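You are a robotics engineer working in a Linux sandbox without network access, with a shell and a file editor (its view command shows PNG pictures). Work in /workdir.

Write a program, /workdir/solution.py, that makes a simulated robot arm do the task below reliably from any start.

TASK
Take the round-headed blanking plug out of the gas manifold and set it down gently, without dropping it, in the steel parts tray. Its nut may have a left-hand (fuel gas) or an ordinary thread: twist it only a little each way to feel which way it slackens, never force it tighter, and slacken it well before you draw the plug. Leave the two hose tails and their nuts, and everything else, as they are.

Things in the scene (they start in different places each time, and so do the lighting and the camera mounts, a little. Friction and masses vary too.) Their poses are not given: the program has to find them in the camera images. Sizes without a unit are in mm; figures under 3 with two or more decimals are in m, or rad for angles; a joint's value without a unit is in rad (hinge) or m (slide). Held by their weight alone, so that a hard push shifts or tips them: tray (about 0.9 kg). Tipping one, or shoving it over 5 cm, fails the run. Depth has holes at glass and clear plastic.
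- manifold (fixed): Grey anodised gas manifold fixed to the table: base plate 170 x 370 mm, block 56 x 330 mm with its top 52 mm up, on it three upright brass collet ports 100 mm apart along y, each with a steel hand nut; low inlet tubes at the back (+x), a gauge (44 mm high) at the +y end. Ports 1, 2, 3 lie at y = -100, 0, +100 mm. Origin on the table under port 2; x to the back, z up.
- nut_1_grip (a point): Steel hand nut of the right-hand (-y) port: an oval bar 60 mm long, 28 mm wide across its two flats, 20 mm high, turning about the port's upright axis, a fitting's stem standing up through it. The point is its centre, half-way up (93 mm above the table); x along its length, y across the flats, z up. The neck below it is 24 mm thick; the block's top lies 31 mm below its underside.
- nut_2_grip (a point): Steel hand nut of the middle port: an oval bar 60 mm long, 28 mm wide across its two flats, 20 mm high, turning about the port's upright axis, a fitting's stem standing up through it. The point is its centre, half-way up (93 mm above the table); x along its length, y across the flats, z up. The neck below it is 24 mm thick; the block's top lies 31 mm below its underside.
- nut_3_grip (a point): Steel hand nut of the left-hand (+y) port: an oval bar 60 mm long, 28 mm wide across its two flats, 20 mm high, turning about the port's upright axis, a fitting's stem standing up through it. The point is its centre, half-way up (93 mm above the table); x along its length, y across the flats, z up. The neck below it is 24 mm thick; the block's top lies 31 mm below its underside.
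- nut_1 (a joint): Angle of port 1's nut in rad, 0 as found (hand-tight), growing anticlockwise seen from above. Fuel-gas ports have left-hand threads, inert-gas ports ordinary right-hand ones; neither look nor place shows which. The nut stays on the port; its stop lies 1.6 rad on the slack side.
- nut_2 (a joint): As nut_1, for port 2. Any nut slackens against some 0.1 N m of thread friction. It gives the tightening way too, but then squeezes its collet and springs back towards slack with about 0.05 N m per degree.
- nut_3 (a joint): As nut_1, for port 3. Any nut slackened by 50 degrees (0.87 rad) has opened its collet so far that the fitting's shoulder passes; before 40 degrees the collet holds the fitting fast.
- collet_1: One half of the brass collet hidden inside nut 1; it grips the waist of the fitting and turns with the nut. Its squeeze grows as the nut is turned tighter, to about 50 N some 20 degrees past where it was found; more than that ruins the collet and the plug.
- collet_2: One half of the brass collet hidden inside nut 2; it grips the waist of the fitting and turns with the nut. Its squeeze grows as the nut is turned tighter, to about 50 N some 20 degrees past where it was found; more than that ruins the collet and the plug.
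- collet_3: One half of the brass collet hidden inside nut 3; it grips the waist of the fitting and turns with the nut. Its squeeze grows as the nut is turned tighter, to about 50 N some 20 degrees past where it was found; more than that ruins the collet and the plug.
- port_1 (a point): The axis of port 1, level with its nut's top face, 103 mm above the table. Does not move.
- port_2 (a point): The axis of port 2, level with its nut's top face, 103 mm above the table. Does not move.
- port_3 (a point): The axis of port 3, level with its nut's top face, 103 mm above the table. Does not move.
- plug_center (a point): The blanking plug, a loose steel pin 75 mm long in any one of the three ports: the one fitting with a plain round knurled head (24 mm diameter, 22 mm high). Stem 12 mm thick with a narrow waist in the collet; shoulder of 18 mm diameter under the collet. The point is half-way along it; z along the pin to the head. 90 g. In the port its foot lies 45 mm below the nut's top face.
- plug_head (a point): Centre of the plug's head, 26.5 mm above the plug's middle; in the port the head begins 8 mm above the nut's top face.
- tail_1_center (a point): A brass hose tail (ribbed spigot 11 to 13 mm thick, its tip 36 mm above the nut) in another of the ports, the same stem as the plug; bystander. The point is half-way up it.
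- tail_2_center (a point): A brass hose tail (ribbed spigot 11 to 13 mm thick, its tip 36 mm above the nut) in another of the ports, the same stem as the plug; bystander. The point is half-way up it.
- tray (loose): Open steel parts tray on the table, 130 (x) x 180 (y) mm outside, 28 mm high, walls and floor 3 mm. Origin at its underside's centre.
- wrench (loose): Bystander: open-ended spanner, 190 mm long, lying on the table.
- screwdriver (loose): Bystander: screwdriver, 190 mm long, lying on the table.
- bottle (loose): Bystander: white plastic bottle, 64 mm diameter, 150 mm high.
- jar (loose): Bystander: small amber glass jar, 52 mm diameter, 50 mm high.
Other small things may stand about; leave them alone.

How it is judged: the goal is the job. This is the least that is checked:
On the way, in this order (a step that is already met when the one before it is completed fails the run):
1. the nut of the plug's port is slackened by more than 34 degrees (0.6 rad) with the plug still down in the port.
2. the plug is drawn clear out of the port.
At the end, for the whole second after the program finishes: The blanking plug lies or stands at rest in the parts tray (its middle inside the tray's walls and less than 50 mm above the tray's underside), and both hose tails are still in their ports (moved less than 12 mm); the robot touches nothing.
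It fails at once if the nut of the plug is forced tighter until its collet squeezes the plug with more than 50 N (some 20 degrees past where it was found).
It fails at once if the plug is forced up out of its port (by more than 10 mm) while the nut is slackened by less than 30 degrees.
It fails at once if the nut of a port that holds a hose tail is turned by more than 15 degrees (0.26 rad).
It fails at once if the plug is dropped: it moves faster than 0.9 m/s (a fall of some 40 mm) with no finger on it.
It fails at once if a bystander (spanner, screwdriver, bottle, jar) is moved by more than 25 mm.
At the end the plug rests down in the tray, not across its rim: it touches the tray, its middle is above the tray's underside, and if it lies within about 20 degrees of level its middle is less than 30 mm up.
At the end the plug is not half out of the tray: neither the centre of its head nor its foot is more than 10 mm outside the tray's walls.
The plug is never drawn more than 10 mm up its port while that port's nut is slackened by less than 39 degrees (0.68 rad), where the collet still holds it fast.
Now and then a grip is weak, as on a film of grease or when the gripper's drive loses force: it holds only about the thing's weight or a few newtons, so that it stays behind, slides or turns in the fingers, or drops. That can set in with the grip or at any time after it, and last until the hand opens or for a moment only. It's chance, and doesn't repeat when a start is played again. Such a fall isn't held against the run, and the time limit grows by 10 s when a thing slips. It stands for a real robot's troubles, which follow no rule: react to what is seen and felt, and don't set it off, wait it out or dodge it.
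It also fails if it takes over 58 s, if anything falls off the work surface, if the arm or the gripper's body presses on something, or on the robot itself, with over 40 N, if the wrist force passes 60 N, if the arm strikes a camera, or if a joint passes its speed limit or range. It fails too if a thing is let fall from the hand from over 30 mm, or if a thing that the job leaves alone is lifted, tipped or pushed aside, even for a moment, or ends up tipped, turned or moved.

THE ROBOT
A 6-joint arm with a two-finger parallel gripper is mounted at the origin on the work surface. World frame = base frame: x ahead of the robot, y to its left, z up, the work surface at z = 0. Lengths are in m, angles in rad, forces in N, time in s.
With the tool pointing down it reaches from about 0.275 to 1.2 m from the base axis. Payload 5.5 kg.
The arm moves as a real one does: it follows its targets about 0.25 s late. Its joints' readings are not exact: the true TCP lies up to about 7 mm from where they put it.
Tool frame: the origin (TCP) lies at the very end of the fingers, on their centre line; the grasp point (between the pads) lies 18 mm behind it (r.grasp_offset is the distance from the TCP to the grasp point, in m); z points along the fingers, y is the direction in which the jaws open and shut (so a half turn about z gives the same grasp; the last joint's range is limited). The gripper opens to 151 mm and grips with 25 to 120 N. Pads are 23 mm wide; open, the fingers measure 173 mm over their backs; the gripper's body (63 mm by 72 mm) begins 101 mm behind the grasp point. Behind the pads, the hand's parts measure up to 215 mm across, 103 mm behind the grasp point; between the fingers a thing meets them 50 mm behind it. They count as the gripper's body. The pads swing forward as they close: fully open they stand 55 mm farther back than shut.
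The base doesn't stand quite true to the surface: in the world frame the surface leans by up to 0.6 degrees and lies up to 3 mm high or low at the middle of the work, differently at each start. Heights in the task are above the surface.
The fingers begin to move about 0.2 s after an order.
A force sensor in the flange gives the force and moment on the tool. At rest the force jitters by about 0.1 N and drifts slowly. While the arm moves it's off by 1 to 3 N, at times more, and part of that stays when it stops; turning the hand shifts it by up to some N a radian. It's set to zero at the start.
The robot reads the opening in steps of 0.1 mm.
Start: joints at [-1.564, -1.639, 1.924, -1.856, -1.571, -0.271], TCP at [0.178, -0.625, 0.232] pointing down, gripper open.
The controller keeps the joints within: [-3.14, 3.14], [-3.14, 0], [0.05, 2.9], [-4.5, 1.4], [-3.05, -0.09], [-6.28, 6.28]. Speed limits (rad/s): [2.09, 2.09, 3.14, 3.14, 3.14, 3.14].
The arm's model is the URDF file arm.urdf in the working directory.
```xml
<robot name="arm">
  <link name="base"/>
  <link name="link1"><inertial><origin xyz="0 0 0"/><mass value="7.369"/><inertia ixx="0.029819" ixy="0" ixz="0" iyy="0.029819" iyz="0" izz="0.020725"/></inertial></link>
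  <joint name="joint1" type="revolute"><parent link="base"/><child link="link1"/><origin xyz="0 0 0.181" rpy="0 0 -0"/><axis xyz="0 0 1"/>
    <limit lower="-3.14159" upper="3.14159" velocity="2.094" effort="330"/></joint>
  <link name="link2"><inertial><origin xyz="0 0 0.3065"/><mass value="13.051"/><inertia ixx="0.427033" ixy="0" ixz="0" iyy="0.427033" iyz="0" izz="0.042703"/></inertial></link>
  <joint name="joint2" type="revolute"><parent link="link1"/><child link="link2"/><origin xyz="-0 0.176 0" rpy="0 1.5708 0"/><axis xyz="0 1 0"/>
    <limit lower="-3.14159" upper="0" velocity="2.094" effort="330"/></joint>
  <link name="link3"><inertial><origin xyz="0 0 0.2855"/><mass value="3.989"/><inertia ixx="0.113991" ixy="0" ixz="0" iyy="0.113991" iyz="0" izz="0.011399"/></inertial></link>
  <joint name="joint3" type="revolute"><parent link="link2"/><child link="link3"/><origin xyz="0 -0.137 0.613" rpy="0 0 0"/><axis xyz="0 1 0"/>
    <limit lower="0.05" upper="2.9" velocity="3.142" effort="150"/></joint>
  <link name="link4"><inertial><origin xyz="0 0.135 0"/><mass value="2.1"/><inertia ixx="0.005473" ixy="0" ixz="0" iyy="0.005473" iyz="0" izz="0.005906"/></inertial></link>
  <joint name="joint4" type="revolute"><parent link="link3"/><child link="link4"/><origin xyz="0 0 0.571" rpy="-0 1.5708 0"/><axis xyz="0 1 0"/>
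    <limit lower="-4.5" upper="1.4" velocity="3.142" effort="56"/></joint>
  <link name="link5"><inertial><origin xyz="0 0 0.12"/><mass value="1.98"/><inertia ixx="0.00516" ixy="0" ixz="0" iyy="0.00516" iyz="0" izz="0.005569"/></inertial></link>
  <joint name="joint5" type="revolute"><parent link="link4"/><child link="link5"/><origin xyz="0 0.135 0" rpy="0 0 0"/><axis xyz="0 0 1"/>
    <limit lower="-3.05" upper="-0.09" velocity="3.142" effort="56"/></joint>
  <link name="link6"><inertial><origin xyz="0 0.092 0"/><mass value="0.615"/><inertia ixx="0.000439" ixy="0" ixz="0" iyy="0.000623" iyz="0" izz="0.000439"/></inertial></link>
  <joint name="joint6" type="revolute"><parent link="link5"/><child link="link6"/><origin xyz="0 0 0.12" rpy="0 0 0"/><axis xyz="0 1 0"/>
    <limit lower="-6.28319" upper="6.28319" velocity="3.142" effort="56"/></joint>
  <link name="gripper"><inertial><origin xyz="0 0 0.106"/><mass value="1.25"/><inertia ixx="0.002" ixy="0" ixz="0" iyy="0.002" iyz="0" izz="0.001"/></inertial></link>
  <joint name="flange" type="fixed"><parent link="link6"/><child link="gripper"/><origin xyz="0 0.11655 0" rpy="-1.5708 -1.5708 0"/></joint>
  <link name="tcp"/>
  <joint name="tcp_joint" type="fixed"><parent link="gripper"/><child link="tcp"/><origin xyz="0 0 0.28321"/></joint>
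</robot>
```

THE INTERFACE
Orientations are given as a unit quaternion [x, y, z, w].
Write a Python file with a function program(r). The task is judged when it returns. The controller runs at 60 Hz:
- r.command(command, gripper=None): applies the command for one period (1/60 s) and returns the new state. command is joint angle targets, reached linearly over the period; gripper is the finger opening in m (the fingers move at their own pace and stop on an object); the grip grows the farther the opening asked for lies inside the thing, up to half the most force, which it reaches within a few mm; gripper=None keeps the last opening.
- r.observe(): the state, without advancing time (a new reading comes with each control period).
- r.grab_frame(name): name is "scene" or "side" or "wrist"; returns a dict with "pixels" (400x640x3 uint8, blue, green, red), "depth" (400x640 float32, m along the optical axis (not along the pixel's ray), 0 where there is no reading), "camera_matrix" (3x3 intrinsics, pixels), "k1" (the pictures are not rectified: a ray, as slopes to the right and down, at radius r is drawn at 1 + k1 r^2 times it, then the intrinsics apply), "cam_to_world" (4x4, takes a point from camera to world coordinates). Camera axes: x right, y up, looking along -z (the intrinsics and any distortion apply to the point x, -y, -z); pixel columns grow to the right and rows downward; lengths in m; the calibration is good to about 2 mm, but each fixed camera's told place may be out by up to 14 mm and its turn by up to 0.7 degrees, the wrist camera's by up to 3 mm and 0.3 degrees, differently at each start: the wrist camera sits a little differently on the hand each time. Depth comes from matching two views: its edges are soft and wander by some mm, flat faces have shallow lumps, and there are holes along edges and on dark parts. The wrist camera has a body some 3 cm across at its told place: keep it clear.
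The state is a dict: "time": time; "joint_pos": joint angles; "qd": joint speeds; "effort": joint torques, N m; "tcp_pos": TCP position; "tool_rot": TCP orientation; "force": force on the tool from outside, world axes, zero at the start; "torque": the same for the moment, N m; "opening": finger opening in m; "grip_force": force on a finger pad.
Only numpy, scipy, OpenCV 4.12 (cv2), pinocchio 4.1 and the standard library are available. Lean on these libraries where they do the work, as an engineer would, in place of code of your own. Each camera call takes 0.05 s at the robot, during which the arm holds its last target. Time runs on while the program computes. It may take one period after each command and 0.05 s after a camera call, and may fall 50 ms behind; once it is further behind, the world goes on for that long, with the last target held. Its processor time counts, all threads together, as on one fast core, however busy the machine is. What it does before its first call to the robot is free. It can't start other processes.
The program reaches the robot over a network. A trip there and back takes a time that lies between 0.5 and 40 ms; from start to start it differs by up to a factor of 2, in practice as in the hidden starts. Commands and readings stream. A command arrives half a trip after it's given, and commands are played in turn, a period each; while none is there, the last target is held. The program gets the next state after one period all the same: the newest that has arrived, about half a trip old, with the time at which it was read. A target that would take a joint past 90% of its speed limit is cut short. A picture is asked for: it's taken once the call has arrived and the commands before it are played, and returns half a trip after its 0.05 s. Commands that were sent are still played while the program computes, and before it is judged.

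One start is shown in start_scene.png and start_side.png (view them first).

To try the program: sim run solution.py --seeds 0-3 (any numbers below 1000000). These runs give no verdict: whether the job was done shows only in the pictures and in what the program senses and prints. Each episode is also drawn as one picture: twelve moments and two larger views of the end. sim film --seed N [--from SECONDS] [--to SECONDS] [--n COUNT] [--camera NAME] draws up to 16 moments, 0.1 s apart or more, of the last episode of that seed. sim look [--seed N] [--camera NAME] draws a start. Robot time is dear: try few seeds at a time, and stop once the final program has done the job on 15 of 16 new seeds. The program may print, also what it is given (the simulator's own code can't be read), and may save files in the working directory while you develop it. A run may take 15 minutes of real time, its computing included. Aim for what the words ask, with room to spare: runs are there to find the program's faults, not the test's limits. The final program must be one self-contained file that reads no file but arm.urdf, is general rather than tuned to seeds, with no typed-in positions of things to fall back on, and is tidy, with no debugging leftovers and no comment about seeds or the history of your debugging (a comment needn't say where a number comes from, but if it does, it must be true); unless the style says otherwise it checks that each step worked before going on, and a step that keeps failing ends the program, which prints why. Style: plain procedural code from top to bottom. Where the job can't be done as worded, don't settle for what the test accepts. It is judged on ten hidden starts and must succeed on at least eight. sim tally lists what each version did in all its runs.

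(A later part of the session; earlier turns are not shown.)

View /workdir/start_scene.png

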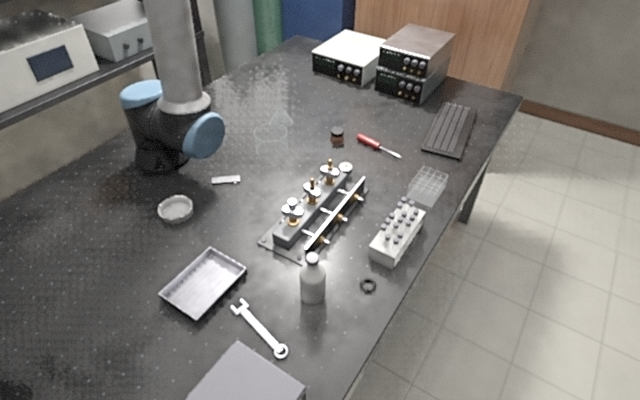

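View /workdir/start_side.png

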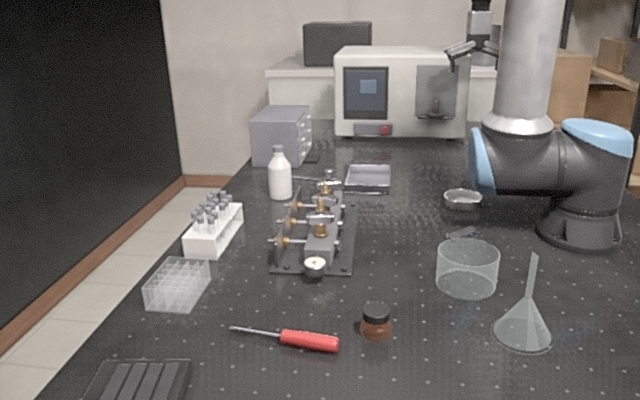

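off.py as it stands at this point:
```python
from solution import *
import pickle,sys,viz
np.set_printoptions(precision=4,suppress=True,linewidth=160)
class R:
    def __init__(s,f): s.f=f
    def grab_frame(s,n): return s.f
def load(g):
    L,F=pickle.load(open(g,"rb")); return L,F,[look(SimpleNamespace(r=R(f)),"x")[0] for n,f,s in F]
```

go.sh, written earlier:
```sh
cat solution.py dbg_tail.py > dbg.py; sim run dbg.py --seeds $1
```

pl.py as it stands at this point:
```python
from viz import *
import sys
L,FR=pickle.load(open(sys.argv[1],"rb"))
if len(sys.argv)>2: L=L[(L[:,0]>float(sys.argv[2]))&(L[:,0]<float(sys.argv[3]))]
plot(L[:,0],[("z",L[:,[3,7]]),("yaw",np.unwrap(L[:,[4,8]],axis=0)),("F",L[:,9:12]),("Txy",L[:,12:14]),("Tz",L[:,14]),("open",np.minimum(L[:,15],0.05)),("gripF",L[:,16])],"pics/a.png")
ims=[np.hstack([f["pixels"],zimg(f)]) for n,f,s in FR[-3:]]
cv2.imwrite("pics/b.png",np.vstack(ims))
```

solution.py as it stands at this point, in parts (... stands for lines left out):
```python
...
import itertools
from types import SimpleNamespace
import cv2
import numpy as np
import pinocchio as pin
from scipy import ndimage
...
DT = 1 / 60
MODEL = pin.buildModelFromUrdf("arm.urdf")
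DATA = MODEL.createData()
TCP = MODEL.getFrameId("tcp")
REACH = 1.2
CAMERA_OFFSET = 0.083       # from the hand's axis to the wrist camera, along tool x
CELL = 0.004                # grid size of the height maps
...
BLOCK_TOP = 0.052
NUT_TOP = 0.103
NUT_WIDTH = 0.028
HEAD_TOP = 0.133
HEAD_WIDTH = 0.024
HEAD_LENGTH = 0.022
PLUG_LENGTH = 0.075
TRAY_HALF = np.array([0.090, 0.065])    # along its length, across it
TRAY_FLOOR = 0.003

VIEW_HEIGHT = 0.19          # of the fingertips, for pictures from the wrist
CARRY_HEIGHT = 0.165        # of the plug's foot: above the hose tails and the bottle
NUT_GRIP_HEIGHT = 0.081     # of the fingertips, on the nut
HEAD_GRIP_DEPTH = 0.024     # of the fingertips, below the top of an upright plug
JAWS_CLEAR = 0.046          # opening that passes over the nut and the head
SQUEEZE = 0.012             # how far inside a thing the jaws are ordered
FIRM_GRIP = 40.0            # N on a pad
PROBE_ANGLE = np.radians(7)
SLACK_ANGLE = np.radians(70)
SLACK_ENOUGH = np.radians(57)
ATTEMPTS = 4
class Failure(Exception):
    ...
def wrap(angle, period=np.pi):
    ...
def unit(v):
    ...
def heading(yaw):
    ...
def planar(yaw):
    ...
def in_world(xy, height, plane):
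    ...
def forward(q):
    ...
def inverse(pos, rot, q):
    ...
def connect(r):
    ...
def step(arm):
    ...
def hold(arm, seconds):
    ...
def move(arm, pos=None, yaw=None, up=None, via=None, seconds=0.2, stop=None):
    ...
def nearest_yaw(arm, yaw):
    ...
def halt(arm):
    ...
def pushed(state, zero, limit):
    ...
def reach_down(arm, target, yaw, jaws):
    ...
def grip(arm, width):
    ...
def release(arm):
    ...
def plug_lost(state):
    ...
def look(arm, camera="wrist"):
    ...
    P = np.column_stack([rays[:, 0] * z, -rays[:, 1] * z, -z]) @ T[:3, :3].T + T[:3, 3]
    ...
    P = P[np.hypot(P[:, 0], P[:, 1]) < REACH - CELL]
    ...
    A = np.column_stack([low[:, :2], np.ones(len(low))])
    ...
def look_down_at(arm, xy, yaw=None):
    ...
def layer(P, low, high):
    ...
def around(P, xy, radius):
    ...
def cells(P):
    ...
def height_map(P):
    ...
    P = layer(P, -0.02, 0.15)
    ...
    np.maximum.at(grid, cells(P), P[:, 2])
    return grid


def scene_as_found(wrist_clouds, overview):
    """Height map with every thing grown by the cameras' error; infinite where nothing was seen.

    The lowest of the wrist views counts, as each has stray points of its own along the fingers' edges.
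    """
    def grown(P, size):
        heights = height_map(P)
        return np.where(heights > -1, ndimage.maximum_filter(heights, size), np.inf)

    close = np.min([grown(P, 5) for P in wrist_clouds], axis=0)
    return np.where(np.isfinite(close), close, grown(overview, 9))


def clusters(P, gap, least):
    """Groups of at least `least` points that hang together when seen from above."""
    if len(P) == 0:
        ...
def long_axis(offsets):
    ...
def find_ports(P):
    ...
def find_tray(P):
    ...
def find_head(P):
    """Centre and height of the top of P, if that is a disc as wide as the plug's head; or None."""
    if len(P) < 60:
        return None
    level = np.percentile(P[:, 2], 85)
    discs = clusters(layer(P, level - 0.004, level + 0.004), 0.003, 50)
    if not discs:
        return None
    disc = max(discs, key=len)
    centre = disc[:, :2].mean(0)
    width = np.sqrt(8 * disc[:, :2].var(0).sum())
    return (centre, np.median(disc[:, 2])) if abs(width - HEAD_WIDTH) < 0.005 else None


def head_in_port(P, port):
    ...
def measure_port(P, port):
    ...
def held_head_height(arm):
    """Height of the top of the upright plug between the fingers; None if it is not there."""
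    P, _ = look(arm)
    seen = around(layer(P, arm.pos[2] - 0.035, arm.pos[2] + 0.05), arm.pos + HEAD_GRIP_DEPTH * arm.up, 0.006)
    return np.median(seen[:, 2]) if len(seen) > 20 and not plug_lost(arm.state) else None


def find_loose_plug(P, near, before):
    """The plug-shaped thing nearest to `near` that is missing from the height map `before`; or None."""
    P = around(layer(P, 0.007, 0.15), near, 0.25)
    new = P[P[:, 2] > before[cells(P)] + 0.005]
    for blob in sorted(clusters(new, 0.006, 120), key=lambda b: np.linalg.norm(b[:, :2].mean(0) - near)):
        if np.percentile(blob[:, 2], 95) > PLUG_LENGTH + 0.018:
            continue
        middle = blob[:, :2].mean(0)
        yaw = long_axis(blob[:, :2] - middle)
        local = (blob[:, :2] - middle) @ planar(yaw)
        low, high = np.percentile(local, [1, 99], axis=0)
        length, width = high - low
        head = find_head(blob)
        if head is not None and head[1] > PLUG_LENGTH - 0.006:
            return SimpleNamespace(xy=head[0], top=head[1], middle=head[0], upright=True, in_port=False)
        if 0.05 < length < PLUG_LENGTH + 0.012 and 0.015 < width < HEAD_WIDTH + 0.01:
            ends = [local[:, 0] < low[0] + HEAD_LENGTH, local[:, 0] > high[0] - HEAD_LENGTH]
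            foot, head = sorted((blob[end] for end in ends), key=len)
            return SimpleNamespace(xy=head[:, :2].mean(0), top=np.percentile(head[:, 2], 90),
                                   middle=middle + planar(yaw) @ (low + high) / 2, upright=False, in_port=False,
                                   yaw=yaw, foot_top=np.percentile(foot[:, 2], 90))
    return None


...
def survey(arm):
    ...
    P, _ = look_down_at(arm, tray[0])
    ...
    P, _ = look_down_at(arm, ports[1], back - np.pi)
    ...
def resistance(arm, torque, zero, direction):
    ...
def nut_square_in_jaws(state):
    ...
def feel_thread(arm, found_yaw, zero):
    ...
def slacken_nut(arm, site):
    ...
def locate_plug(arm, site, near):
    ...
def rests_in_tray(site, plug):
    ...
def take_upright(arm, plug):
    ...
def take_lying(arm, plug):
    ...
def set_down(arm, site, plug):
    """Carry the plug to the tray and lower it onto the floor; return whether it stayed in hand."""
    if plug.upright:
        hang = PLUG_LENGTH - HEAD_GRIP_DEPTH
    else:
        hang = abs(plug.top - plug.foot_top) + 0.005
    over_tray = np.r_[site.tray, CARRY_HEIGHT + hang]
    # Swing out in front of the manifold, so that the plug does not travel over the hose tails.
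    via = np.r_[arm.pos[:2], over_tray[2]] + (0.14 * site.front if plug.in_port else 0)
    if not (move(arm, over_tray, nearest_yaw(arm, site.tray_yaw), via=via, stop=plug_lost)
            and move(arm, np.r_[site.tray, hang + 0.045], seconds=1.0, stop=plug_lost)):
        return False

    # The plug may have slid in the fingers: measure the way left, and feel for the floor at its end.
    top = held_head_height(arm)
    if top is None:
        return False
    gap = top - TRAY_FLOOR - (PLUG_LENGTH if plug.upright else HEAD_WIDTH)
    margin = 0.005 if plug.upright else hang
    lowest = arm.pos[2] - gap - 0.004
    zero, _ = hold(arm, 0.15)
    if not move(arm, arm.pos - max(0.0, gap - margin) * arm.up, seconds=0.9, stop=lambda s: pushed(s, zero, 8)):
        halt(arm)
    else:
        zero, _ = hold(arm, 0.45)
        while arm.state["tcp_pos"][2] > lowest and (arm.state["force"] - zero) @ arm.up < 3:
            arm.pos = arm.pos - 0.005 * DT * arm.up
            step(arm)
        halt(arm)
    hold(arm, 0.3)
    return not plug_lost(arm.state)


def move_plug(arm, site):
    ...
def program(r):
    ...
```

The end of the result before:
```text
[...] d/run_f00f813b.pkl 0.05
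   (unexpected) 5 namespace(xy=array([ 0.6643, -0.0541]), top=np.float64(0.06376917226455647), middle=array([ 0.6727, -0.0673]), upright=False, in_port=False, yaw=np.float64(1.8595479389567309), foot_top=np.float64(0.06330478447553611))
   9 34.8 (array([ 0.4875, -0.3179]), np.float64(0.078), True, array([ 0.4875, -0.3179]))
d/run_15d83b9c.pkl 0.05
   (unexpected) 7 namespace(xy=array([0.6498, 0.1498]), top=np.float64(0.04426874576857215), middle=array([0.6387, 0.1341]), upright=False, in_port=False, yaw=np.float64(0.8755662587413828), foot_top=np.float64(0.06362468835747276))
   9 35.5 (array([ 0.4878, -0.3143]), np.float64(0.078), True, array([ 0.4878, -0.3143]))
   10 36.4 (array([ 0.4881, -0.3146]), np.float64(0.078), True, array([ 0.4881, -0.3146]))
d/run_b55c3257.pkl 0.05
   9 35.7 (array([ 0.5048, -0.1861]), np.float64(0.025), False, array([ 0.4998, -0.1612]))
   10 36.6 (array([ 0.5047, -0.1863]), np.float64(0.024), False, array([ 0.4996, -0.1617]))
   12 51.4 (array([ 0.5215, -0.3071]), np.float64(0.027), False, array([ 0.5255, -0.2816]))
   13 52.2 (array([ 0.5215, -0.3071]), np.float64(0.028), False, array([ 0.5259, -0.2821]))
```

```bash
cd /workdir; cat > chk.py <<'E'
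from off import *
import glob,time
for g in glob.glob("d/run_*"):
    L,F,C=load(g)
    if len(F)<9: continue
    before=scene_as_found(C[1:5],C[0]); print(g)
    for i in range(5,len(F)):
        near=F[i][1]["cam_to_world"][:2,3]
        P = around(layer(C[i], 0.007, 0.15), near, 0.25); new = P[P[:, 2] > before[cells(P)] + 0.005]
        for blob in clusters(new,.006,120):
            if np.percentile(blob[:, 2], 95) > .093: continue
            middle = blob[:, :2].mean(0); yaw = long_axis(blob[:, :2] - middle); local = (blob[:, :2] - middle) @ planar(yaw)
            low, high = np.percentile(local, [1, 99], axis=0)
            if high[0]-low[0]<.04: continue
            ends = [local[:, 0] < low[0] + HEAD_LENGTH, local[:, 0] > high[0] - HEAD_LENGTH]
            foot, head = sorted((blob[end] for end in ends), key=len)
            print("  ",i,len(blob),middle,high-low,len(foot),len(head),np.std(head,axis=0)*1000)
E
python chk.py
```

```text
d/run_b084153d.pkl
   5 427 [0.8152 0.0741] [0.0607 0.0121] 119 137 [ 3.0994  5.2143 10.8383]
   6 451 [0.8154 0.0739] [0.0617 0.0118] 115 145 [ 3.0168  5.7579 12.6552]
   8 174 [ 0.4948 -0.3875] [0.0593 0.0031] 53 77 [6.1434 1.6096 5.3679]
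   9 223 [ 0.492  -0.3869] [0.0633 0.0073] 65 77 [5.3745 1.9776 5.7315]
   10 204 [ 0.4933 -0.3872] [0.0556 0.0056] 66 89 [6.4225 1.6236 5.1541]
d/run_a542649c.pkl
   7 2770 [0.8169 0.1061] [0.1058 0.0235] 519 546 [ 4.5731  6.2015 17.7012]
   8 389 [ 0.3944 -0.0627] [0.071  0.0229] 39 246 [6.6147 5.4793 4.9385]
   9 342 [ 0.3943 -0.064 ] [0.0516 0.0234] 78 228 [6.7499 6.3602 4.5957]
   9 125 [0.6218 0.1144] [0.0459 0.0027] 46 70 [ 1.3742  6.4845 10.7087]
   10 412 [ 0.3848 -0.0653] [0.0731 0.0219] 63 223 [6.7918 5.6359 4.0284]
   11 417 [ 0.3843 -0.0654] [0.073  0.0211] 66 217 [6.8498 5.5312 3.6261]
   13 616 [ 0.5171 -0.3419] [0.0733 0.0239] 156 319 [7.0169 6.3119 4.5498]
   14 667 [ 0.5216 -0.3428] [0.0732 0.0239] 190 314 [7.0552 6.2581 4.2055]
   15 671 [ 0.5215 -0.3431] [0.0733 0.0238] 191 313 [7.0263 6.1552 4.3235]
   16 489 [0.8127 0.0529] [0.1049 0.0074] 62 100 [1.1864 7.2785 7.8094]
d/run_bb977243.pkl
   5 121 [0.6844 0.2495] [0.0803 0.0132] 26 30 [1.7219 6.809  3.9907]
   6 145 [0.4809 0.3807] [0.1156 0.0301] 22 33 [3.4321 6.1933 7.373 ]
   8 217 [0.6752 0.0953] [0.0619 0.0233] 73 129 [8.1228 2.097  5.7731]
   8 1460 [0.8221 0.1427] [0.0928 0.0218] 119 477 [5.3211 6.3709 2.1035]
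   9 344 [ 0.4959 -0.2442] [0.0704 0.0662] 41 101 [4.1021 7.1147 8.9156]
   10 218 [ 0.5192 -0.2389] [0.1078 0.007 ] 50 60 [ 6.0839  1.5707 17.1274]
   11 221 [ 0.5212 -0.2386] [0.1116 0.0139] 47 49 [7.0104 1.8394 2.4502]
d/run_cff0c6e6.pkl
   5 155 [ 0.6666 -0.0626] [0.0469 0.0153] 50 90 [1.7842 6.6152 4.8627]
   6 141 [ 0.6665 -0.0627] [0.0501 0.007 ] 26 80 [1.9387 6.4784 5.1154]
   7 1691 [0.823  0.0969] [0.0962 0.0202] 305 391 [4.5343 6.7618 0.8003]
   8 456 [ 0.4482 -0.307 ] [0.0665 0.0239] 81 277 [6.9117 6.4197 4.6807]
   8 354 [ 0.5065 -0.4008] [0.1058 0.0712] 33 104 [ 8.1114  6.0492 13.8791]
   9 543 [ 0.4466 -0.3095] [0.0728 0.0235] 100 306 [6.8973 6.3253 4.2413]
   9 403 [ 0.5233 -0.4056] [0.1146 0.0889] 35 77 [6.8631 1.6334 4.6841]
d/run_be96da57.pkl
   5 313 [0.6054 0.1225] [0.0704 0.0398] 95 107 [6.3031 4.0913 3.8177]
   5 140 [0.6623 0.1227] [0.0553 0.0311] 13 106 [6.4252 5.9122 5.683 ]
   6 346 [0.6028 0.1268] [0.093  0.0796] 15 112 [6.2371 4.0558 3.732 ]
   6 143 [0.6615 0.1216] [0.0511 0.0237] 18 122 [7.2595 3.8946 5.0965]
   7 164 [0.6622 0.1227] [0.0564 0.0271] 15 106 [6.1305 6.4305 7.467 ]
   7 1243 [0.814  0.0418] [0.075  0.0145] 364 368 [ 3.7805  7.0485 17.079 ]
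   8 619 [0.4384 0.0335] [0.0763 0.0233] 152 262 [6.0415 6.9761 4.2281]
   8 317 [0.609  0.1278] [0.0718 0.0545] 66 146 [ 9.3805 11.9932  6.6548]
   8 138 [0.6633 0.12  ] [0.0643 0.03  ] 24 84 [7.0005 5.6744 7.5956]
   9 628 [0.4389 0.036 ] [0.0729 0.0229] 175 305 [6.2906 6.8218 4.0667]
   9 336 [0.6145 0.1281] [0.1192 0.0676] 14 26 [ 8.4233 12.7386 10.8214]
   10 635 [0.4391 0.0357] [0.0737 0.0225] 181 296 [6.2093 6.683  3.9858]
   10 318 [0.6146 0.1307] [0.088 0.066] 56 62 [10.4789 20.6704  9.6484]
   12 683 [ 0.4993 -0.3366] [0.0735 0.0257] 196 327 [7.1392 6.3347 4.7602]
   13 664 [ 0.499  -0.3372] [0.0734 0.023 ] 198 317 [6.8526 6.4197 4.3632]
d/run_8a8fc65e.pkl
   8 609 [0.4075 0.0965] [0.0746 0.0238] 152 288 [6.4321 6.6991 4.1855]
   9 590 [0.4064 0.0977] [0.0729 0.0233] 142 307 [6.3697 6.7452 4.0587]
   10 487 [ 0.5369 -0.4147] [0.1026 0.0087] 92 144 [6.413  3.1264 2.6808]
   11 457 [ 0.5333 -0.4154] [0.1024 0.0081] 84 102 [6.7687 2.6706 4.4488]
   11 608 [ 0.4927 -0.3085] [0.0726 0.024 ] 152 314 [6.9357 6.2725 4.0662]
   12 617 [ 0.4928 -0.309 ] [0.0737 0.0242] 149 320 [6.9364 6.4201 4.4573]
   12 376 [ 0.535  -0.4149] [0.0996 0.0073] 71 84 [6.7675 2.539  4.3059]
d/run_f00f813b.pkl
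   5 160 [ 0.6667 -0.0631] [0.0501 0.0159] 37 89 [1.8961 6.6287 5.9375]
   6 160 [ 0.6667 -0.0629] [0.0481 0.0155] 43 92 [1.9258 6.805  5.0792]
   7 1629 [0.8227 0.0976] [0.0966 0.0199] 300 392 [4.6201 6.6195 0.7732]
   8 412 [ 0.5108 -0.404 ] [0.0529 0.0768] 153 200 [ 7.0996  8.3119 24.5062]
   9 310 [ 0.5165 -0.4022] [0.0967 0.0271] 74 91 [ 5.7121 10.0652  4.1223]
d/run_15d83b9c.pkl
   7 476 [0.642  0.1407] [0.0585 0.0279] 125 305 [8.1276 4.4876 7.3992]
d/run_b55c3257.pkl
   5 539 [0.8189 0.1758] [0.0464 0.0168] 255 262 [ 4.8751  5.2135 13.0911]
   6 530 [0.819  0.1759] [0.0459 0.0169] 255 256 [ 4.7583  5.1449 13.4724]
   7 534 [0.8188 0.1757] [0.0465 0.0166] 257 259 [ 4.8138  5.2452 13.4724]
   8 2465 [0.8192 0.1406] [0.1131 0.0265] 362 437 [ 3.8926  6.9578 16.8781]
   9 657 [ 0.5013 -0.1686] [0.0727 0.024 ] 163 332 [7.0272 6.3734 4.085 ]
   10 624 [ 0.5013 -0.169 ] [0.0714 0.0246] 163 327 [7.1173 6.2919 4.4474]
   11 408 [ 0.5204 -0.3945] [0.0906 0.0037] 85 105 [6.2114 1.5898 5.6933]
   12 371 [ 0.5169 -0.3931] [0.0905 0.0064] 65 106 [6.6073 1.3464 5.6404]
   12 630 [ 0.5247 -0.289 ] [0.0728 0.0239] 166 327 [7.112  6.27   4.1707]
   13 382 [ 0.5171 -0.3933] [0.0898 0.0071] 73 108 [6.4203 1.6898 5.4654]
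   13 644 [ 0.5247 -0.2891] [0.0731 0.0252] 173 335 [7.2716 6.2392 4.0305]
```

```bash
cd /workdir; python - <<'E'
s=open("solution.py").read()
s=s.replace('''    The lowest of the wrist views counts, as each has stray points of its own along the fingers' edges.
''','''    The wrist views vote, as each has stray points of its own along the fingers' edges.
''')
s=s.replace('''    close = np.min([grown(P, 5) for P in wrist_clouds], axis=0)
''','''    views = np.sort([grown(P, 5) for P in wrist_clouds], axis=0)
    close = np.where(np.isfinite(views[2]), views[1], views[0])
''')
a=s.index("        if 0.05 < length <"); b=s.index("    return None\n\n\n# ---------------------------------------------------------------- the job")
s=s[:a]+'''        ends = [local[:, 0] < low[0] + HEAD_LENGTH, local[:, 0] > high[0] - HEAD_LENGTH]
        foot, head = sorted((blob[end] for end in ends), key=len)
        spread = np.sqrt(np.linalg.eigvalsh(np.cov(head[:, :2].T)))
        full_head = len(head) > 140 and spread[0] > 0.0045 and head[:, 2].std() < 0.007
        if full_head and 0.045 < length < PLUG_LENGTH + 0.012 and 0.018 < width < HEAD_WIDTH + 0.006:
            return SimpleNamespace(xy=head[:, :2].mean(0), top=np.percentile(head[:, 2], 90),
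                                   middle=middle + planar(yaw) @ (low + high) / 2, upright=False, in_port=False,
                                   yaw=yaw, foot_top=np.percentile(foot[:, 2], 90))
'''+s[b:]
s=s.replace('''        head = find_head(blob)
        if head is not None and head[1] > PLUG_LENGTH - 0.006:
            return SimpleNamespace(xy=head[0], top=head[1], middle=head[0], upright=True, in_port=False)
''','')
s=s.replace('''            continue
        middle = blob[:, :2].mean(0)
''','''            continue
        disc = find_head(blob)
        if disc is not None and disc[1] > PLUG_LENGTH - 0.006:
            return SimpleNamespace(xy=disc[0], top=disc[1], middle=disc[0], upright=True, in_port=False)
        middle = blob[:, :2].mean(0)
''')
open("solution.py","w").write(s)
E
cat > chk2.py <<'E'
from off import *
import glob,time
for g in glob.glob("d/run_*"):
    L,F,C=load(g)
    if len(F)<9: continue
    t=time.time();before=scene_as_found(C[1:5],C[0]); o=[]
    for i in range(5,len(F)):
        p=find_loose_plug(C[i],F[i][1]["cam_to_world"][:2,3],before)
        s=F[i][2]
        if s["grip_force"]>1 or s["time"]<27: 
            if p: print("   (unexpected)",i,p)
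            continue
        o.append((i,p and (p.xy.round(3).tolist(),float(round(p.top,3)))))
    print(g,o)
E
python chk2.py
```

```text
d/run_b084153d.pkl [(9, ([0.484, -0.299], 0.078)), (10, ([0.483, -0.299], 0.078))]
d/run_a542649c.pkl [(8, ([0.405, -0.056], 0.025)), (9, ([0.401, -0.059], 0.025)), (10, ([0.397, -0.056], 0.025)), (11, ([0.398, -0.056], 0.025)), (13, ([0.514, -0.324], 0.028)), (14, ([0.518, -0.323], 0.028)), (15, ([0.518, -0.323], 0.028)), (16, None)]
d/run_bb977243.pkl [(10, ([0.522, -0.328], 0.078)), (11, ([0.522, -0.328], 0.078))]
d/run_cff0c6e6.pkl [(8, ([0.449, -0.294], 0.028)), (9, ([0.448, -0.295], 0.028))]
d/run_be96da57.pkl [(8, ([0.418, 0.031], 0.024)), (9, ([0.42, 0.034], 0.024)), (10, ([0.419, 0.034], 0.024)), (12, ([0.495, -0.317], 0.028)), (13, ([0.495, -0.317], 0.028))]
d/run_8a8fc65e.pkl [(8, ([0.391, 0.087], 0.024)), (9, ([0.391, 0.089], 0.024)), (11, ([0.496, -0.326], 0.027)), (12, ([0.496, -0.327], 0.028))]
d/run_f00f813b.pkl [(9, ([0.488, -0.318], 0.078))]
d/run_15d83b9c.pkl [(9, ([0.488, -0.314], 0.078)), (10, ([0.488, -0.315], 0.078))]
d/run_b55c3257.pkl [(9, ([0.505, -0.186], 0.025)), (10, ([0.505, -0.186], 0.024)), (12, ([0.521, -0.307], 0.027)), (13, ([0.521, -0.307], 0.028))]
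```

```bash
cd /workdir; python - <<'E'
s=open("solution.py").read()
s=s.replace('''    if top is None:
        return False
    gap = top - TRAY_FLOOR - (PLUG_LENGTH if plug.upright else HEAD_WIDTH)
    margin = 0.005 if plug.upright else hang
''','''    if plug_lost(arm.state):
        return False
    if top is None:
        gap = margin = LOOK_GAP + 0.005
    else:
        gap = top - TRAY_FLOOR - (PLUG_LENGTH if plug.upright else HEAD_WIDTH)
        margin = 0.005 if plug.upright else hang
''')
s=s.replace("hang + 0.045]","hang + LOOK_GAP]")
s=s.replace('''NUT_GRIP_HEIGHT = 0.081 ''','''LOOK_GAP = 0.045            # under the plug, where it is checked before it is set down
NUT_GRIP_HEIGHT = 0.081 ''')
s=s.replace('"""Height of the top of the upright plug between the fingers; None if it is not there."""','"""Height of the top of the plug\'s head between the fingers; None if it is not seen there."""')
open("solution.py","w").write(s)
E
sim run solution.py --seeds 100-105
```

```text
seed 100: ran (37.78 s, 0.76 s of it while the program computed)
  peaks (forces smoothed over 0.04 s; joint_speed as a share of its limit): {'wrist_N': 15.17, 'joint_speed': 0.82}
  printed:
    nut resists 0.06 N m anticlockwise, 0.42 N m clockwise
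    nut turned by 70 degrees
    done: the plug stands in the tray
seed 101: ran (37.36 s, 0.84 s of it while the program computed)
  peaks (forces smoothed over 0.04 s; joint_speed as a share of its limit): {'wrist_N': 17.74, 'joint_speed': 0.84}
  printed:
    nut resists 0.10 N m anticlockwise, 0.42 N m clockwise
    nut turned by 71 degrees
    done: the plug stands in the tray
seed 102: ran (37.83 s, 0.78 s of it while the program computed)
  peaks (forces smoothed over 0.04 s; joint_speed as a share of its limit): {'wrist_N': 17.39, 'joint_speed': 0.82}
  printed:
    nut resists 0.06 N m anticlockwise, 0.45 N m clockwise
    nut turned by 70 degrees
    done: the plug stands in the tray
seed 103: ran (36.96 s, 0.82 s of it while the program computed)
  peaks (forces smoothed over 0.04 s; joint_speed as a share of its limit): {'wrist_N': 19.85, 'joint_speed': 0.88}
  printed:
    nut resists 0.07 N m anticlockwise, 0.44 N m clockwise
    nut turned by 70 degrees
    done: the plug stands in the tray
seed 104: ran (37.63 s, 0.72 s of it while the program computed)
  peaks (forces smoothed over 0.04 s; joint_speed as a share of its limit): {'wrist_N': 18.81, 'joint_speed': 0.85}
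  printed:
    nut resists 0.41 N m anticlockwise, 0.12 N m clockwise
    nut turned by -70 degrees
    done: the plug stands in the tray
seed 105: ran (37.47 s, 0.79 s of it while the program computed)
  peaks (forces smoothed over 0.04 s; joint_speed as a share of its limit): {'wrist_N': 16.82, 'joint_speed': 0.88}
  printed:
    nut resists 0.09 N m anticlockwise, 0.45 N m clockwise
    nut turned by 70 degrees
    done: the plug stands in the tray
seed 100 drawn, picture: /workdir/pics/film_21_100.png
seed 101 drawn, picture: /workdir/pics/film_21_101.png
seed 102 drawn, picture: /workdir/pics/film_21_102.png
seed 103 drawn, picture: /workdir/pics/film_21_103.png
seed 104 drawn, picture: /workdir/pics/film_21_104.png
seed 105 drawn, picture: /workdir/pics/film_21_105.png
6 run
```

```bash
cd /workdir; sim run solution.py --seeds 106-110; sim film --seed 103 --from 31.5 --to 36 --n 12 --camera wrist
```

```text
seed 106: ran (38.23 s, 0.8 s of it while the program computed)
  peaks (forces smoothed over 0.04 s; joint_speed as a share of its limit): {'wrist_N': 17.72, 'joint_speed': 0.86}
  printed:
    nut resists 0.43 N m anticlockwise, 0.10 N m clockwise
    nut turned by -70 degrees
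    poor grip: 7 N at 24 mm
    done: the plug stands in the tray
seed 107: ran (37.18 s, 0.82 s of it while the program computed)
  peaks (forces smoothed over 0.04 s; joint_speed as a share of its limit): {'wrist_N': 17.12, 'joint_speed': 0.87}
  printed:
    nut resists 0.34 N m anticlockwise, 0.13 N m clockwise
    nut turned by -70 degrees
    done: the plug stands in the tray
seed 108: ran (37.13 s, 0.81 s of it while the program computed)
  peaks (forces smoothed over 0.04 s; joint_speed as a share of its limit): {'wrist_N': 19.24, 'joint_speed': 0.88}
  printed:
    nut resists 0.07 N m anticlockwise, 0.42 N m clockwise
    nut turned by 70 degrees
    done: the plug stands in the tray
seed 109: ran (37.54 s, 0.78 s of it while the program computed)
  peaks (forces smoothed over 0.04 s; joint_speed as a share of its limit): {'wrist_N': 17.03, 'joint_speed': 0.85}
  printed:
    nut resists 0.39 N m anticlockwise, 0.11 N m clockwise
    nut turned by -71 degrees
    done: the plug stands in the tray
seed 110: ran (38.05 s, 0.79 s of it while the program computed)
  peaks (forces smoothed over 0.04 s; joint_speed as a share of its limit): {'wrist_N': 16.41, 'joint_speed': 0.85}
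  printed:
    nut resists 0.34 N m anticlockwise, 0.12 N m clockwise
    nut turned by -71 degrees
    done: the plug stands in the tray
seed 106 drawn, picture: /workdir/pics/film_26_106.png
seed 107 drawn, picture: /workdir/pics/film_26_107.png
seed 108 drawn, picture: /workdir/pics/film_26_108.png
seed 109 drawn, picture: /workdir/pics/film_26_109.png
seed 110 drawn, picture: /workdir/pics/film_26_110.png
5 run
picture: /workdir/pics/part_2_103.png
```

View /workdir/pics/part_2_103.png

```bash
cd /workdir; sim run solution.py --seeds 111-115
```

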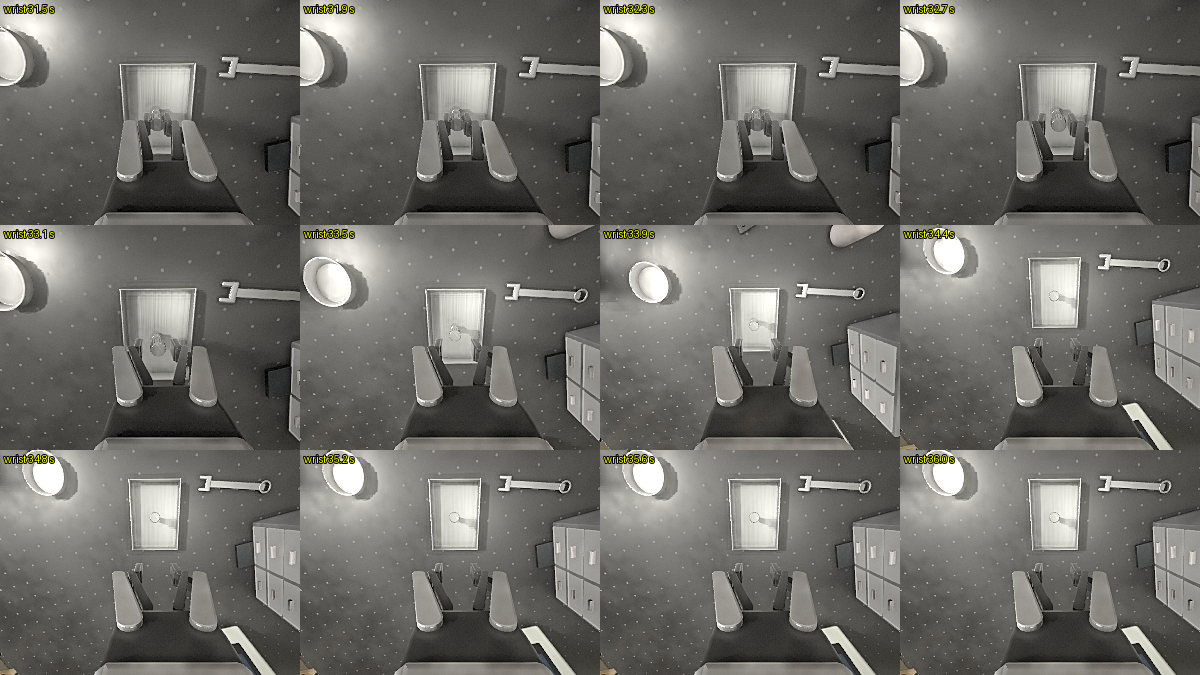

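```text
seed 111: ran (36.98 s, 0.78 s of it while the program computed)
  peaks (forces smoothed over 0.04 s; joint_speed as a share of its limit): {'wrist_N': 19.91, 'joint_speed': 0.84}
  printed:
    nut resists 0.06 N m anticlockwise, 0.45 N m clockwise
    nut turned by 70 degrees
    done: the plug stands in the tray
seed 112: ran (37.78 s, 0.81 s of it while the program computed)
  peaks (forces smoothed over 0.04 s; joint_speed as a share of its limit): {'wrist_N': 18.92, 'joint_speed': 0.84}
  printed:
    nut resists 0.36 N m anticlockwise, 0.14 N m clockwise
    nut turned by -70 degrees
    done: the plug stands in the tray
seed 113: ran (37.06 s, 0.82 s of it while the program computed)
  peaks (forces smoothed over 0.04 s; joint_speed as a share of its limit): {'wrist_N': 17.61, 'joint_speed': 0.85}
  printed:
    nut resists 0.34 N m anticlockwise, 0.15 N m clockwise
    nut turned by -70 degrees
    done: the plug stands in the tray
seed 114: ran (37.23 s, 0.82 s of it while the program computed)
  peaks (forces smoothed over 0.04 s; joint_speed as a share of its limit): {'wrist_N': 17.32, 'joint_speed': 0.85}
  printed:
    nut resists 0.09 N m anticlockwise, 0.45 N m clockwise
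    nut turned by 70 degrees
    done: the plug stands in the tray
seed 115: ran (38.01 s, 0.78 s of it while the program computed)
  peaks (forces smoothed over 0.04 s; joint_speed as a share of its limit): {'wrist_N': 15.43, 'joint_speed': 0.86}
  printed:
    nut resists 0.36 N m anticlockwise, 0.12 N m clockwise
    nut turned by -70 degrees
    done: the plug stands in the tray
seed 111 drawn, picture: /workdir/pics/film_31_111.png
seed 112 drawn, picture: /workdir/pics/film_31_112.png
seed 113 drawn, picture: /workdir/pics/film_31_113.png
seed 114 drawn, picture: /workdir/pics/film_31_114.png
seed 115 drawn, picture: /workdir/pics/film_31_115.png
5 run
```

```bash
cd /workdir; python - <<'E'
import cv2,glob,numpy as np
ims=[]
for s in range(100,116):
    im=cv2.imread(glob.glob(f"pics/film_*_{s}.png")[0]); c=im[675+130:675+400,600+130:600+480].copy(); cv2.putText(c,str(s),(4,16),0,.55,(0,255,255),2); ims.append(c)
cv2.imwrite("pics/a.png",np.vstack([np.hstack(ims[i:i+4]) for i in range(0,16,4)]))
E
sim tally; sed -n '/the job$/,$p' solution.py
```

View /workdir/pics/a.png

```text
version 1, grab.py: 1 runs, on seeds 0; peak wrist force 0 N, highest fall 0 mm, largest shift of a thing to be left alone 0 mm
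version 2, t1.py: 3 runs, on seeds 0-2; peak wrist force 3 N, highest fall 0 mm, largest shift of a thing to be left alone 0 mm
version 3, dbg.py: 2 runs, on seeds 0-1; peak wrist force 21 N, highest fall 0 mm, largest shift of a thing to be left alone 0 mm
version 4, dbg.py: 4 runs, on seeds 2-5; peak wrist force 43 N, highest fall 0 mm, largest shift of a thing to be left alone 0 mm
version 5, drop.py: 2 runs, on seeds 3,6; peak wrist force 19 N, highest fall 136 mm, largest shift of a thing to be left alone 0 mm
version 6, drop.py: 3 runs, on seeds 7-9; peak wrist force 21 N, highest fall 76 mm, largest shift of a thing to be left alone 0 mm
version 7, solution.py as it stands: 16 runs, on seeds 100-115; peak wrist force 20 N, highest fall 0 mm, largest shift of a thing to be left alone 0 mm
# ---------------------------------------------------------------- the job

def survey(arm):
    """Find the tray and the plug's port, and square the hand and its camera to the table."""
    ports = tray = None
    for camera in ("scene", "side", "scene"):
        overview, _ = look(arm, camera)
        ports = find_ports(overview) if ports is None else ports
        tray = find_tray(overview) if tray is None else tray
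        if ports is not None and tray is not None:
            break
    else:
        raise Failure("the fixed cameras do not show both the manifold and the tray")

    P, _ = look_down_at(arm, tray[0])
    clouds = [P]
    tray = find_tray(around(P, tray[0], 0.2))
    if tray is None:
        raise Failure("the wrist camera does not show the tray")

    row = ports[2] - ports[0]
    back = wrap(np.arctan2(row[1], row[0]) + np.pi / 2)
    P, _ = look_down_at(arm, ports[1], back - np.pi)
    clouds.append(P)
    heads = [head for head in (head_in_port(P, port) for port in ports) if head is not None]
    if len(heads) != 1:
        raise Failure(f"{len(heads)} round heads seen on the manifold instead of one")
    port, nut_yaw = measure_port(P, heads[0][0])

    # The camera's mounting errors cancel between two views half a turn apart.
    first_yaw = nearest_yaw(arm, nut_yaw)
    centres, planes, nut_yaws = [], [], []
    for yaw in (first_yaw, first_yaw + np.pi):
        P, plane = look_down_at(arm, port, yaw)
        centre, nut_yaw = measure_port(P, port)
        clouds.append(P)
        centres.append(centre)
        planes.append(plane)
        nut_yaws.append(first_yaw + wrap(nut_yaw - first_yaw))
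    port, plane = np.mean(centres, axis=0), np.mean(planes, axis=0)
    arm.camera_shift = (port - centres[1]) @ planar(arm.yaw)
    move(arm, up=unit(np.r_[-plane[:2], 1]))
    return SimpleNamespace(port=port, head=in_world(port, HEAD_TOP, plane), nut_yaw=np.mean(nut_yaws),
                           front=-heading(back), tray=tray[0], tray_yaw=tray[1],
                           before=scene_as_found(clouds, overview))


def resistance(arm, torque, zero, direction):
    """The moment with which the nut opposes a turn in the given direction (+1 is anticlockwise)."""
    return -direction * (torque - zero) @ arm.up


def nut_square_in_jaws(state):
    return abs(state["opening"] - NUT_WIDTH + 0.002) < 0.003 and state["grip_force"] > 1


def feel_thread(arm, found_yaw, zero):
    """Twist the nut a little each way; return the direction in which it slackens, or 0 if unclear."""
    felt = {}
    for direction in (1, -1):
        move(arm, yaw=found_yaw + direction * PROBE_ANGLE, seconds=0.7,
             stop=lambda s: resistance(arm, s["torque"], zero, direction) > 0.4)
        felt[direction] = resistance(arm, hold(arm, 0.45)[1], zero, direction)
        if not nut_square_in_jaws(arm.state):
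            break
    else:
        print(f"nut resists {felt[1]:.2f} N m anticlockwise, {felt[-1]:.2f} N m clockwise")
        slack = min(felt, key=felt.get)
        if felt[-slack] - felt[slack] > 0.12:
            return slack
    move(arm, yaw=found_yaw, seconds=0.5)
    hold(arm, 0.3)
    return 0


def slacken_nut(arm, site):
    """Turn the nut of the plug's port until the camera shows it well slack."""
    direction, turned = 0, 0.0
    for _ in range(ATTEMPTS):
        yaw = nearest_yaw(arm, site.nut_yaw + turned)
        found_yaw = yaw - turned
        if reach_down(arm, site.head + (NUT_GRIP_HEIGHT - HEAD_TOP) * arm.up, yaw, JAWS_CLEAR):
            force_zero, torque_zero = hold(arm, 0.5)
            if grip(arm, NUT_WIDTH):
                direction = direction or feel_thread(arm, found_yaw, torque_zero)
                if direction:
                    move(arm, yaw=found_yaw + direction * SLACK_ANGLE, seconds=2.0,
                         stop=lambda s: (resistance(arm, s["torque"], torque_zero, direction) > 0.55
                                         or pushed(s, force_zero, 40) or not nut_square_in_jaws(s)))
                    hold(arm, 0.3)
            release(arm)
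        P, _ = look_down_at(arm, site.port)
        turned = wrap(measure_port(P, site.port)[1] - site.nut_yaw)
        print(f"nut turned by {np.degrees(turned):.0f} degrees")
        if direction * turned > SLACK_ENOUGH:
            return
    raise Failure("the nut could not be slackened")


def locate_plug(arm, site, near):
    """Look for the plug around `near`, over the tray and at its port, and wait for it to lie still."""
    P, plane = look_down_at(arm, near)
    head = head_in_port(P, site.port)
    if head is not None:
        if np.linalg.norm(near - site.port) > 0.03:
            return locate_plug(arm, site, site.port)
        return SimpleNamespace(xy=head[0], top=head[1], middle=head[0], upright=True, in_port=True,
                               cloud=P, plane=plane)

    plug = find_loose_plug(P, near, site.before)
    opposite = arm.yaw + np.pi * np.sign(arm.q[5])
    for xy in (near, site.tray, site.port):
        if plug is None:
            P, plane = look_down_at(arm, xy, opposite)
            plug = find_loose_plug(P, xy, site.before)
    for _ in range(12):
        if plug is None:
            raise Failure("the plug is nowhere to be seen")
        last = plug.xy
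        P, plane = look_down_at(arm, last)
        plug = find_loose_plug(P, last, site.before)
        if plug is not None and np.linalg.norm(plug.xy - last) < 0.002:
            plug.cloud, plug.plane = P, plane
            return plug
    raise Failure("the plug does not come to rest")


def rests_in_tray(site, plug):
    """Whether the plug is inside the walls, standing on the floor or lying down in the tray."""
    head, foot = plug.xy, plug.middle + 1.4 * (plug.middle - plug.xy)
    inside = np.all(np.abs((np.array([head, foot]) - site.tray) @ planar(site.tray_yaw)) < TRAY_HALF + 0.003)
    return inside and (plug.upright or min(plug.top, plug.foot_top) < TRAY_FLOOR + HEAD_WIDTH + 0.008)


def take_upright(arm, plug):
    """Grip a standing plug by its head and raise it; return whether it is safely in hand."""
    target = in_world(plug.xy, plug.top, plug.plane) - HEAD_GRIP_DEPTH * arm.up
    if not reach_down(arm, target, arm.yaw, JAWS_CLEAR):
        return False
    zero, _ = hold(arm, 0.4)
    if not grip(arm, HEAD_WIDTH):
        return False

    # Check that the plug follows the hand while its foot is still inside the port.
    rise = 0.025
    free = move(arm, target + rise * arm.up, seconds=0.9, stop=lambda s: pushed(s, zero, 20))
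    top = held_head_height(arm) if free else None
    if top is None or top < plug.top + rise - 0.004 or arm.state["grip_force"] < FIRM_GRIP:
        if not plug_lost(arm.state):
            move(arm, target if top is None else arm.pos - max(0.0, top - plug.top) * arm.up, seconds=0.7,
                 stop=lambda s: pushed(s, zero, 20))
            hold(arm, 0.3)
        return False
    clear = NUT_TOP + 0.02 - (plug.top - PLUG_LENGTH)
    move(arm, target + max(clear, rise) * arm.up, seconds=0.7, stop=lambda s: pushed(s, zero, 20))
    if pushed(arm.state, zero, 20):
        halt(arm)
        hold(arm, 0.3)
        raise Failure("the plug jams in its port")
    return not plug_lost(arm.state)


def take_lying(arm, plug):
    """Grip a fallen plug across its head and raise it; return whether it is in hand."""
    tips = plug.top - HEAD_WIDTH + 0.005
    nearby = around(layer(plug.cloud, tips, 0.15), plug.xy, 0.06)[:, :2] - plug.xy
    for skew in np.radians([0, 15, -15, 30, -30]):
        along, across = np.abs(nearby @ planar(plug.yaw + skew)).T
        if np.sum((along < 0.014) & (across > 0.019) & (across < 0.034)) < 10:
            break
    else:
        raise Failure("there is no room for the fingers beside the fallen plug")
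    target = in_world(plug.xy, tips, plug.plane)
    if not (reach_down(arm, target, nearest_yaw(arm, plug.yaw + skew), 0.04) and grip(arm, HEAD_WIDTH)):
        return False
    return move(arm, target + (CARRY_HEIGHT - tips) * arm.up, seconds=1.2, stop=plug_lost)


def set_down(arm, site, plug):
    """Carry the plug to the tray and lower it onto the floor; return whether it stayed in hand."""
    if plug.upright:
        hang = PLUG_LENGTH - HEAD_GRIP_DEPTH
    else:
        hang = abs(plug.top - plug.foot_top) + 0.005
    over_tray = np.r_[site.tray, CARRY_HEIGHT + hang]
    # Swing out in front of the manifold, so that the plug does not travel over the hose tails.
    via = np.r_[arm.pos[:2], over_tray[2]] + (0.14 * site.front if plug.in_port else 0)
    if not (move(arm, over_tray, nearest_yaw(arm, site.tray_yaw), via=via, stop=plug_lost)
            and move(arm, np.r_[site.tray, hang + LOOK_GAP], seconds=1.0, stop=plug_lost)):
        return False

    # The plug may have slid in the fingers: measure the way left, and feel for the floor at its end.
    top = held_head_height(arm)
    if plug_lost(arm.state):
        return False
    if top is None:
        gap = margin = LOOK_GAP + 0.005
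    else:
        gap = top - TRAY_FLOOR - (PLUG_LENGTH if plug.upright else HEAD_WIDTH)
        margin = 0.005 if plug.upright else hang
    lowest = arm.pos[2] - gap - 0.004
    zero, _ = hold(arm, 0.15)
    if not move(arm, arm.pos - max(0.0, gap - margin) * arm.up, seconds=0.9, stop=lambda s: pushed(s, zero, 8)):
        halt(arm)
    else:
        zero, _ = hold(arm, 0.45)
        while arm.state["tcp_pos"][2] > lowest and (arm.state["force"] - zero) @ arm.up < 3:
            arm.pos = arm.pos - 0.005 * DT * arm.up
            step(arm)
        halt(arm)
    hold(arm, 0.3)
    return not plug_lost(arm.state)


def move_plug(arm, site):
    """Bring the plug to the tray, taking it up again wherever it slips from the hand."""
    plug = locate_plug(arm, site, site.port)
    for _ in range(ATTEMPTS):
        taken = take_upright(arm, plug) if plug.upright else take_lying(arm, plug)
        if not (taken and set_down(arm, site, plug)):
            print("the grip on the plug did not hold")
        near = np.array(arm.state["tcp_pos"][:2])
        release(arm)
        plug = locate_plug(arm, site, near)
        if rests_in_tray(site, plug):
            print("done: the plug", "stands" if plug.upright else "lies", "in the tray")
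            return
    raise Failure("the plug could not be brought to the tray")


def program(r):
    arm = connect(r)
    try:
        site = survey(arm)
        slacken_nut(arm, site)
        move_plug(arm, site)
    except Failure as why:
        print("stopped:", why)
```

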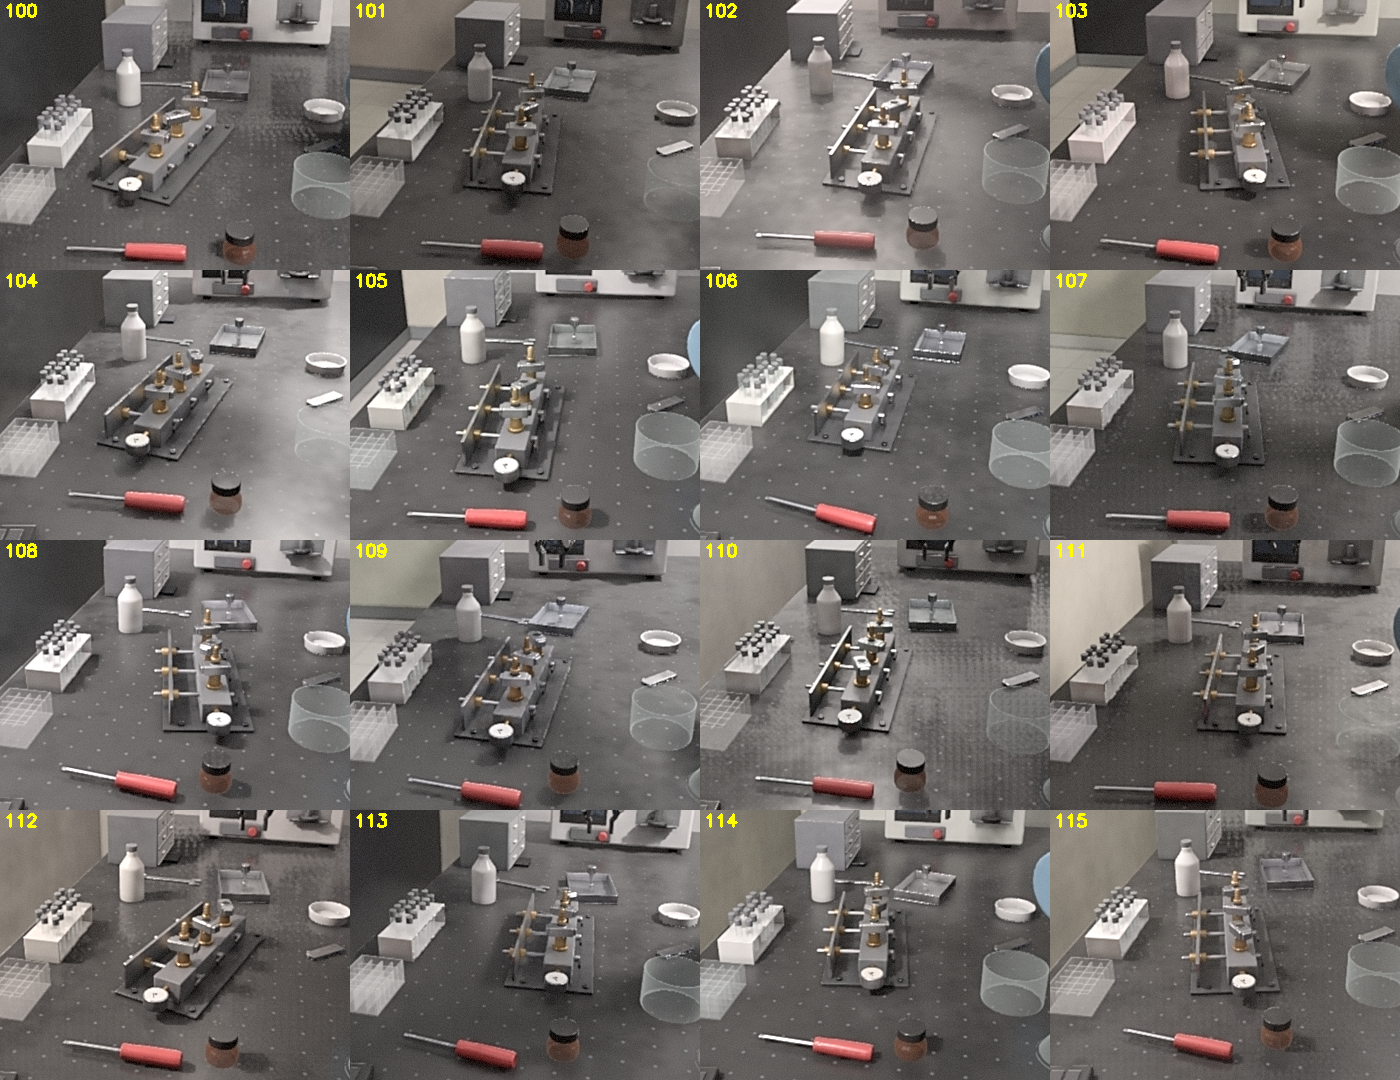

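```bash
cd /workdir; rm -rf d __pycache__ an.py base.py chk.py chk2.py dbg.py dbg_tail.py drop.py drop_tail.py go.sh grab.py off.py pl.py t1.py viz.py; ls; sim tally solution.py
```

```text
arm.urdf
pics
solution.py
start_scene.png
start_side.png
version 1, grab.py: 1 runs, on seeds 0; peak wrist force 0 N, highest fall 0 mm, largest shift of a thing to be left alone 0 mm
version 2, t1.py: 3 runs, on seeds 0-2; peak wrist force 3 N, highest fall 0 mm, largest shift of a thing to be left alone 0 mm
version 3, dbg.py: 2 runs, on seeds 0-1; peak wrist force 21 N, highest fall 0 mm, largest shift of a thing to be left alone 0 mm
version 4, dbg.py: 4 runs, on seeds 2-5; peak wrist force 43 N, highest fall 0 mm, largest shift of a thing to be left alone 0 mm
version 5, drop.py: 2 runs, on seeds 3,6; peak wrist force 19 N, highest fall 136 mm, largest shift of a thing to be left alone 0 mm
version 6, drop.py: 3 runs, on seeds 7-9; peak wrist force 21 N, highest fall 76 mm, largest shift of a thing to be left alone 0 mm
version 7, solution.py as it stands: 16 runs, on seeds 100-115; peak wrist force 20 N, highest fall 0 mm, largest shift of a thing to be left alone 0 mm
```

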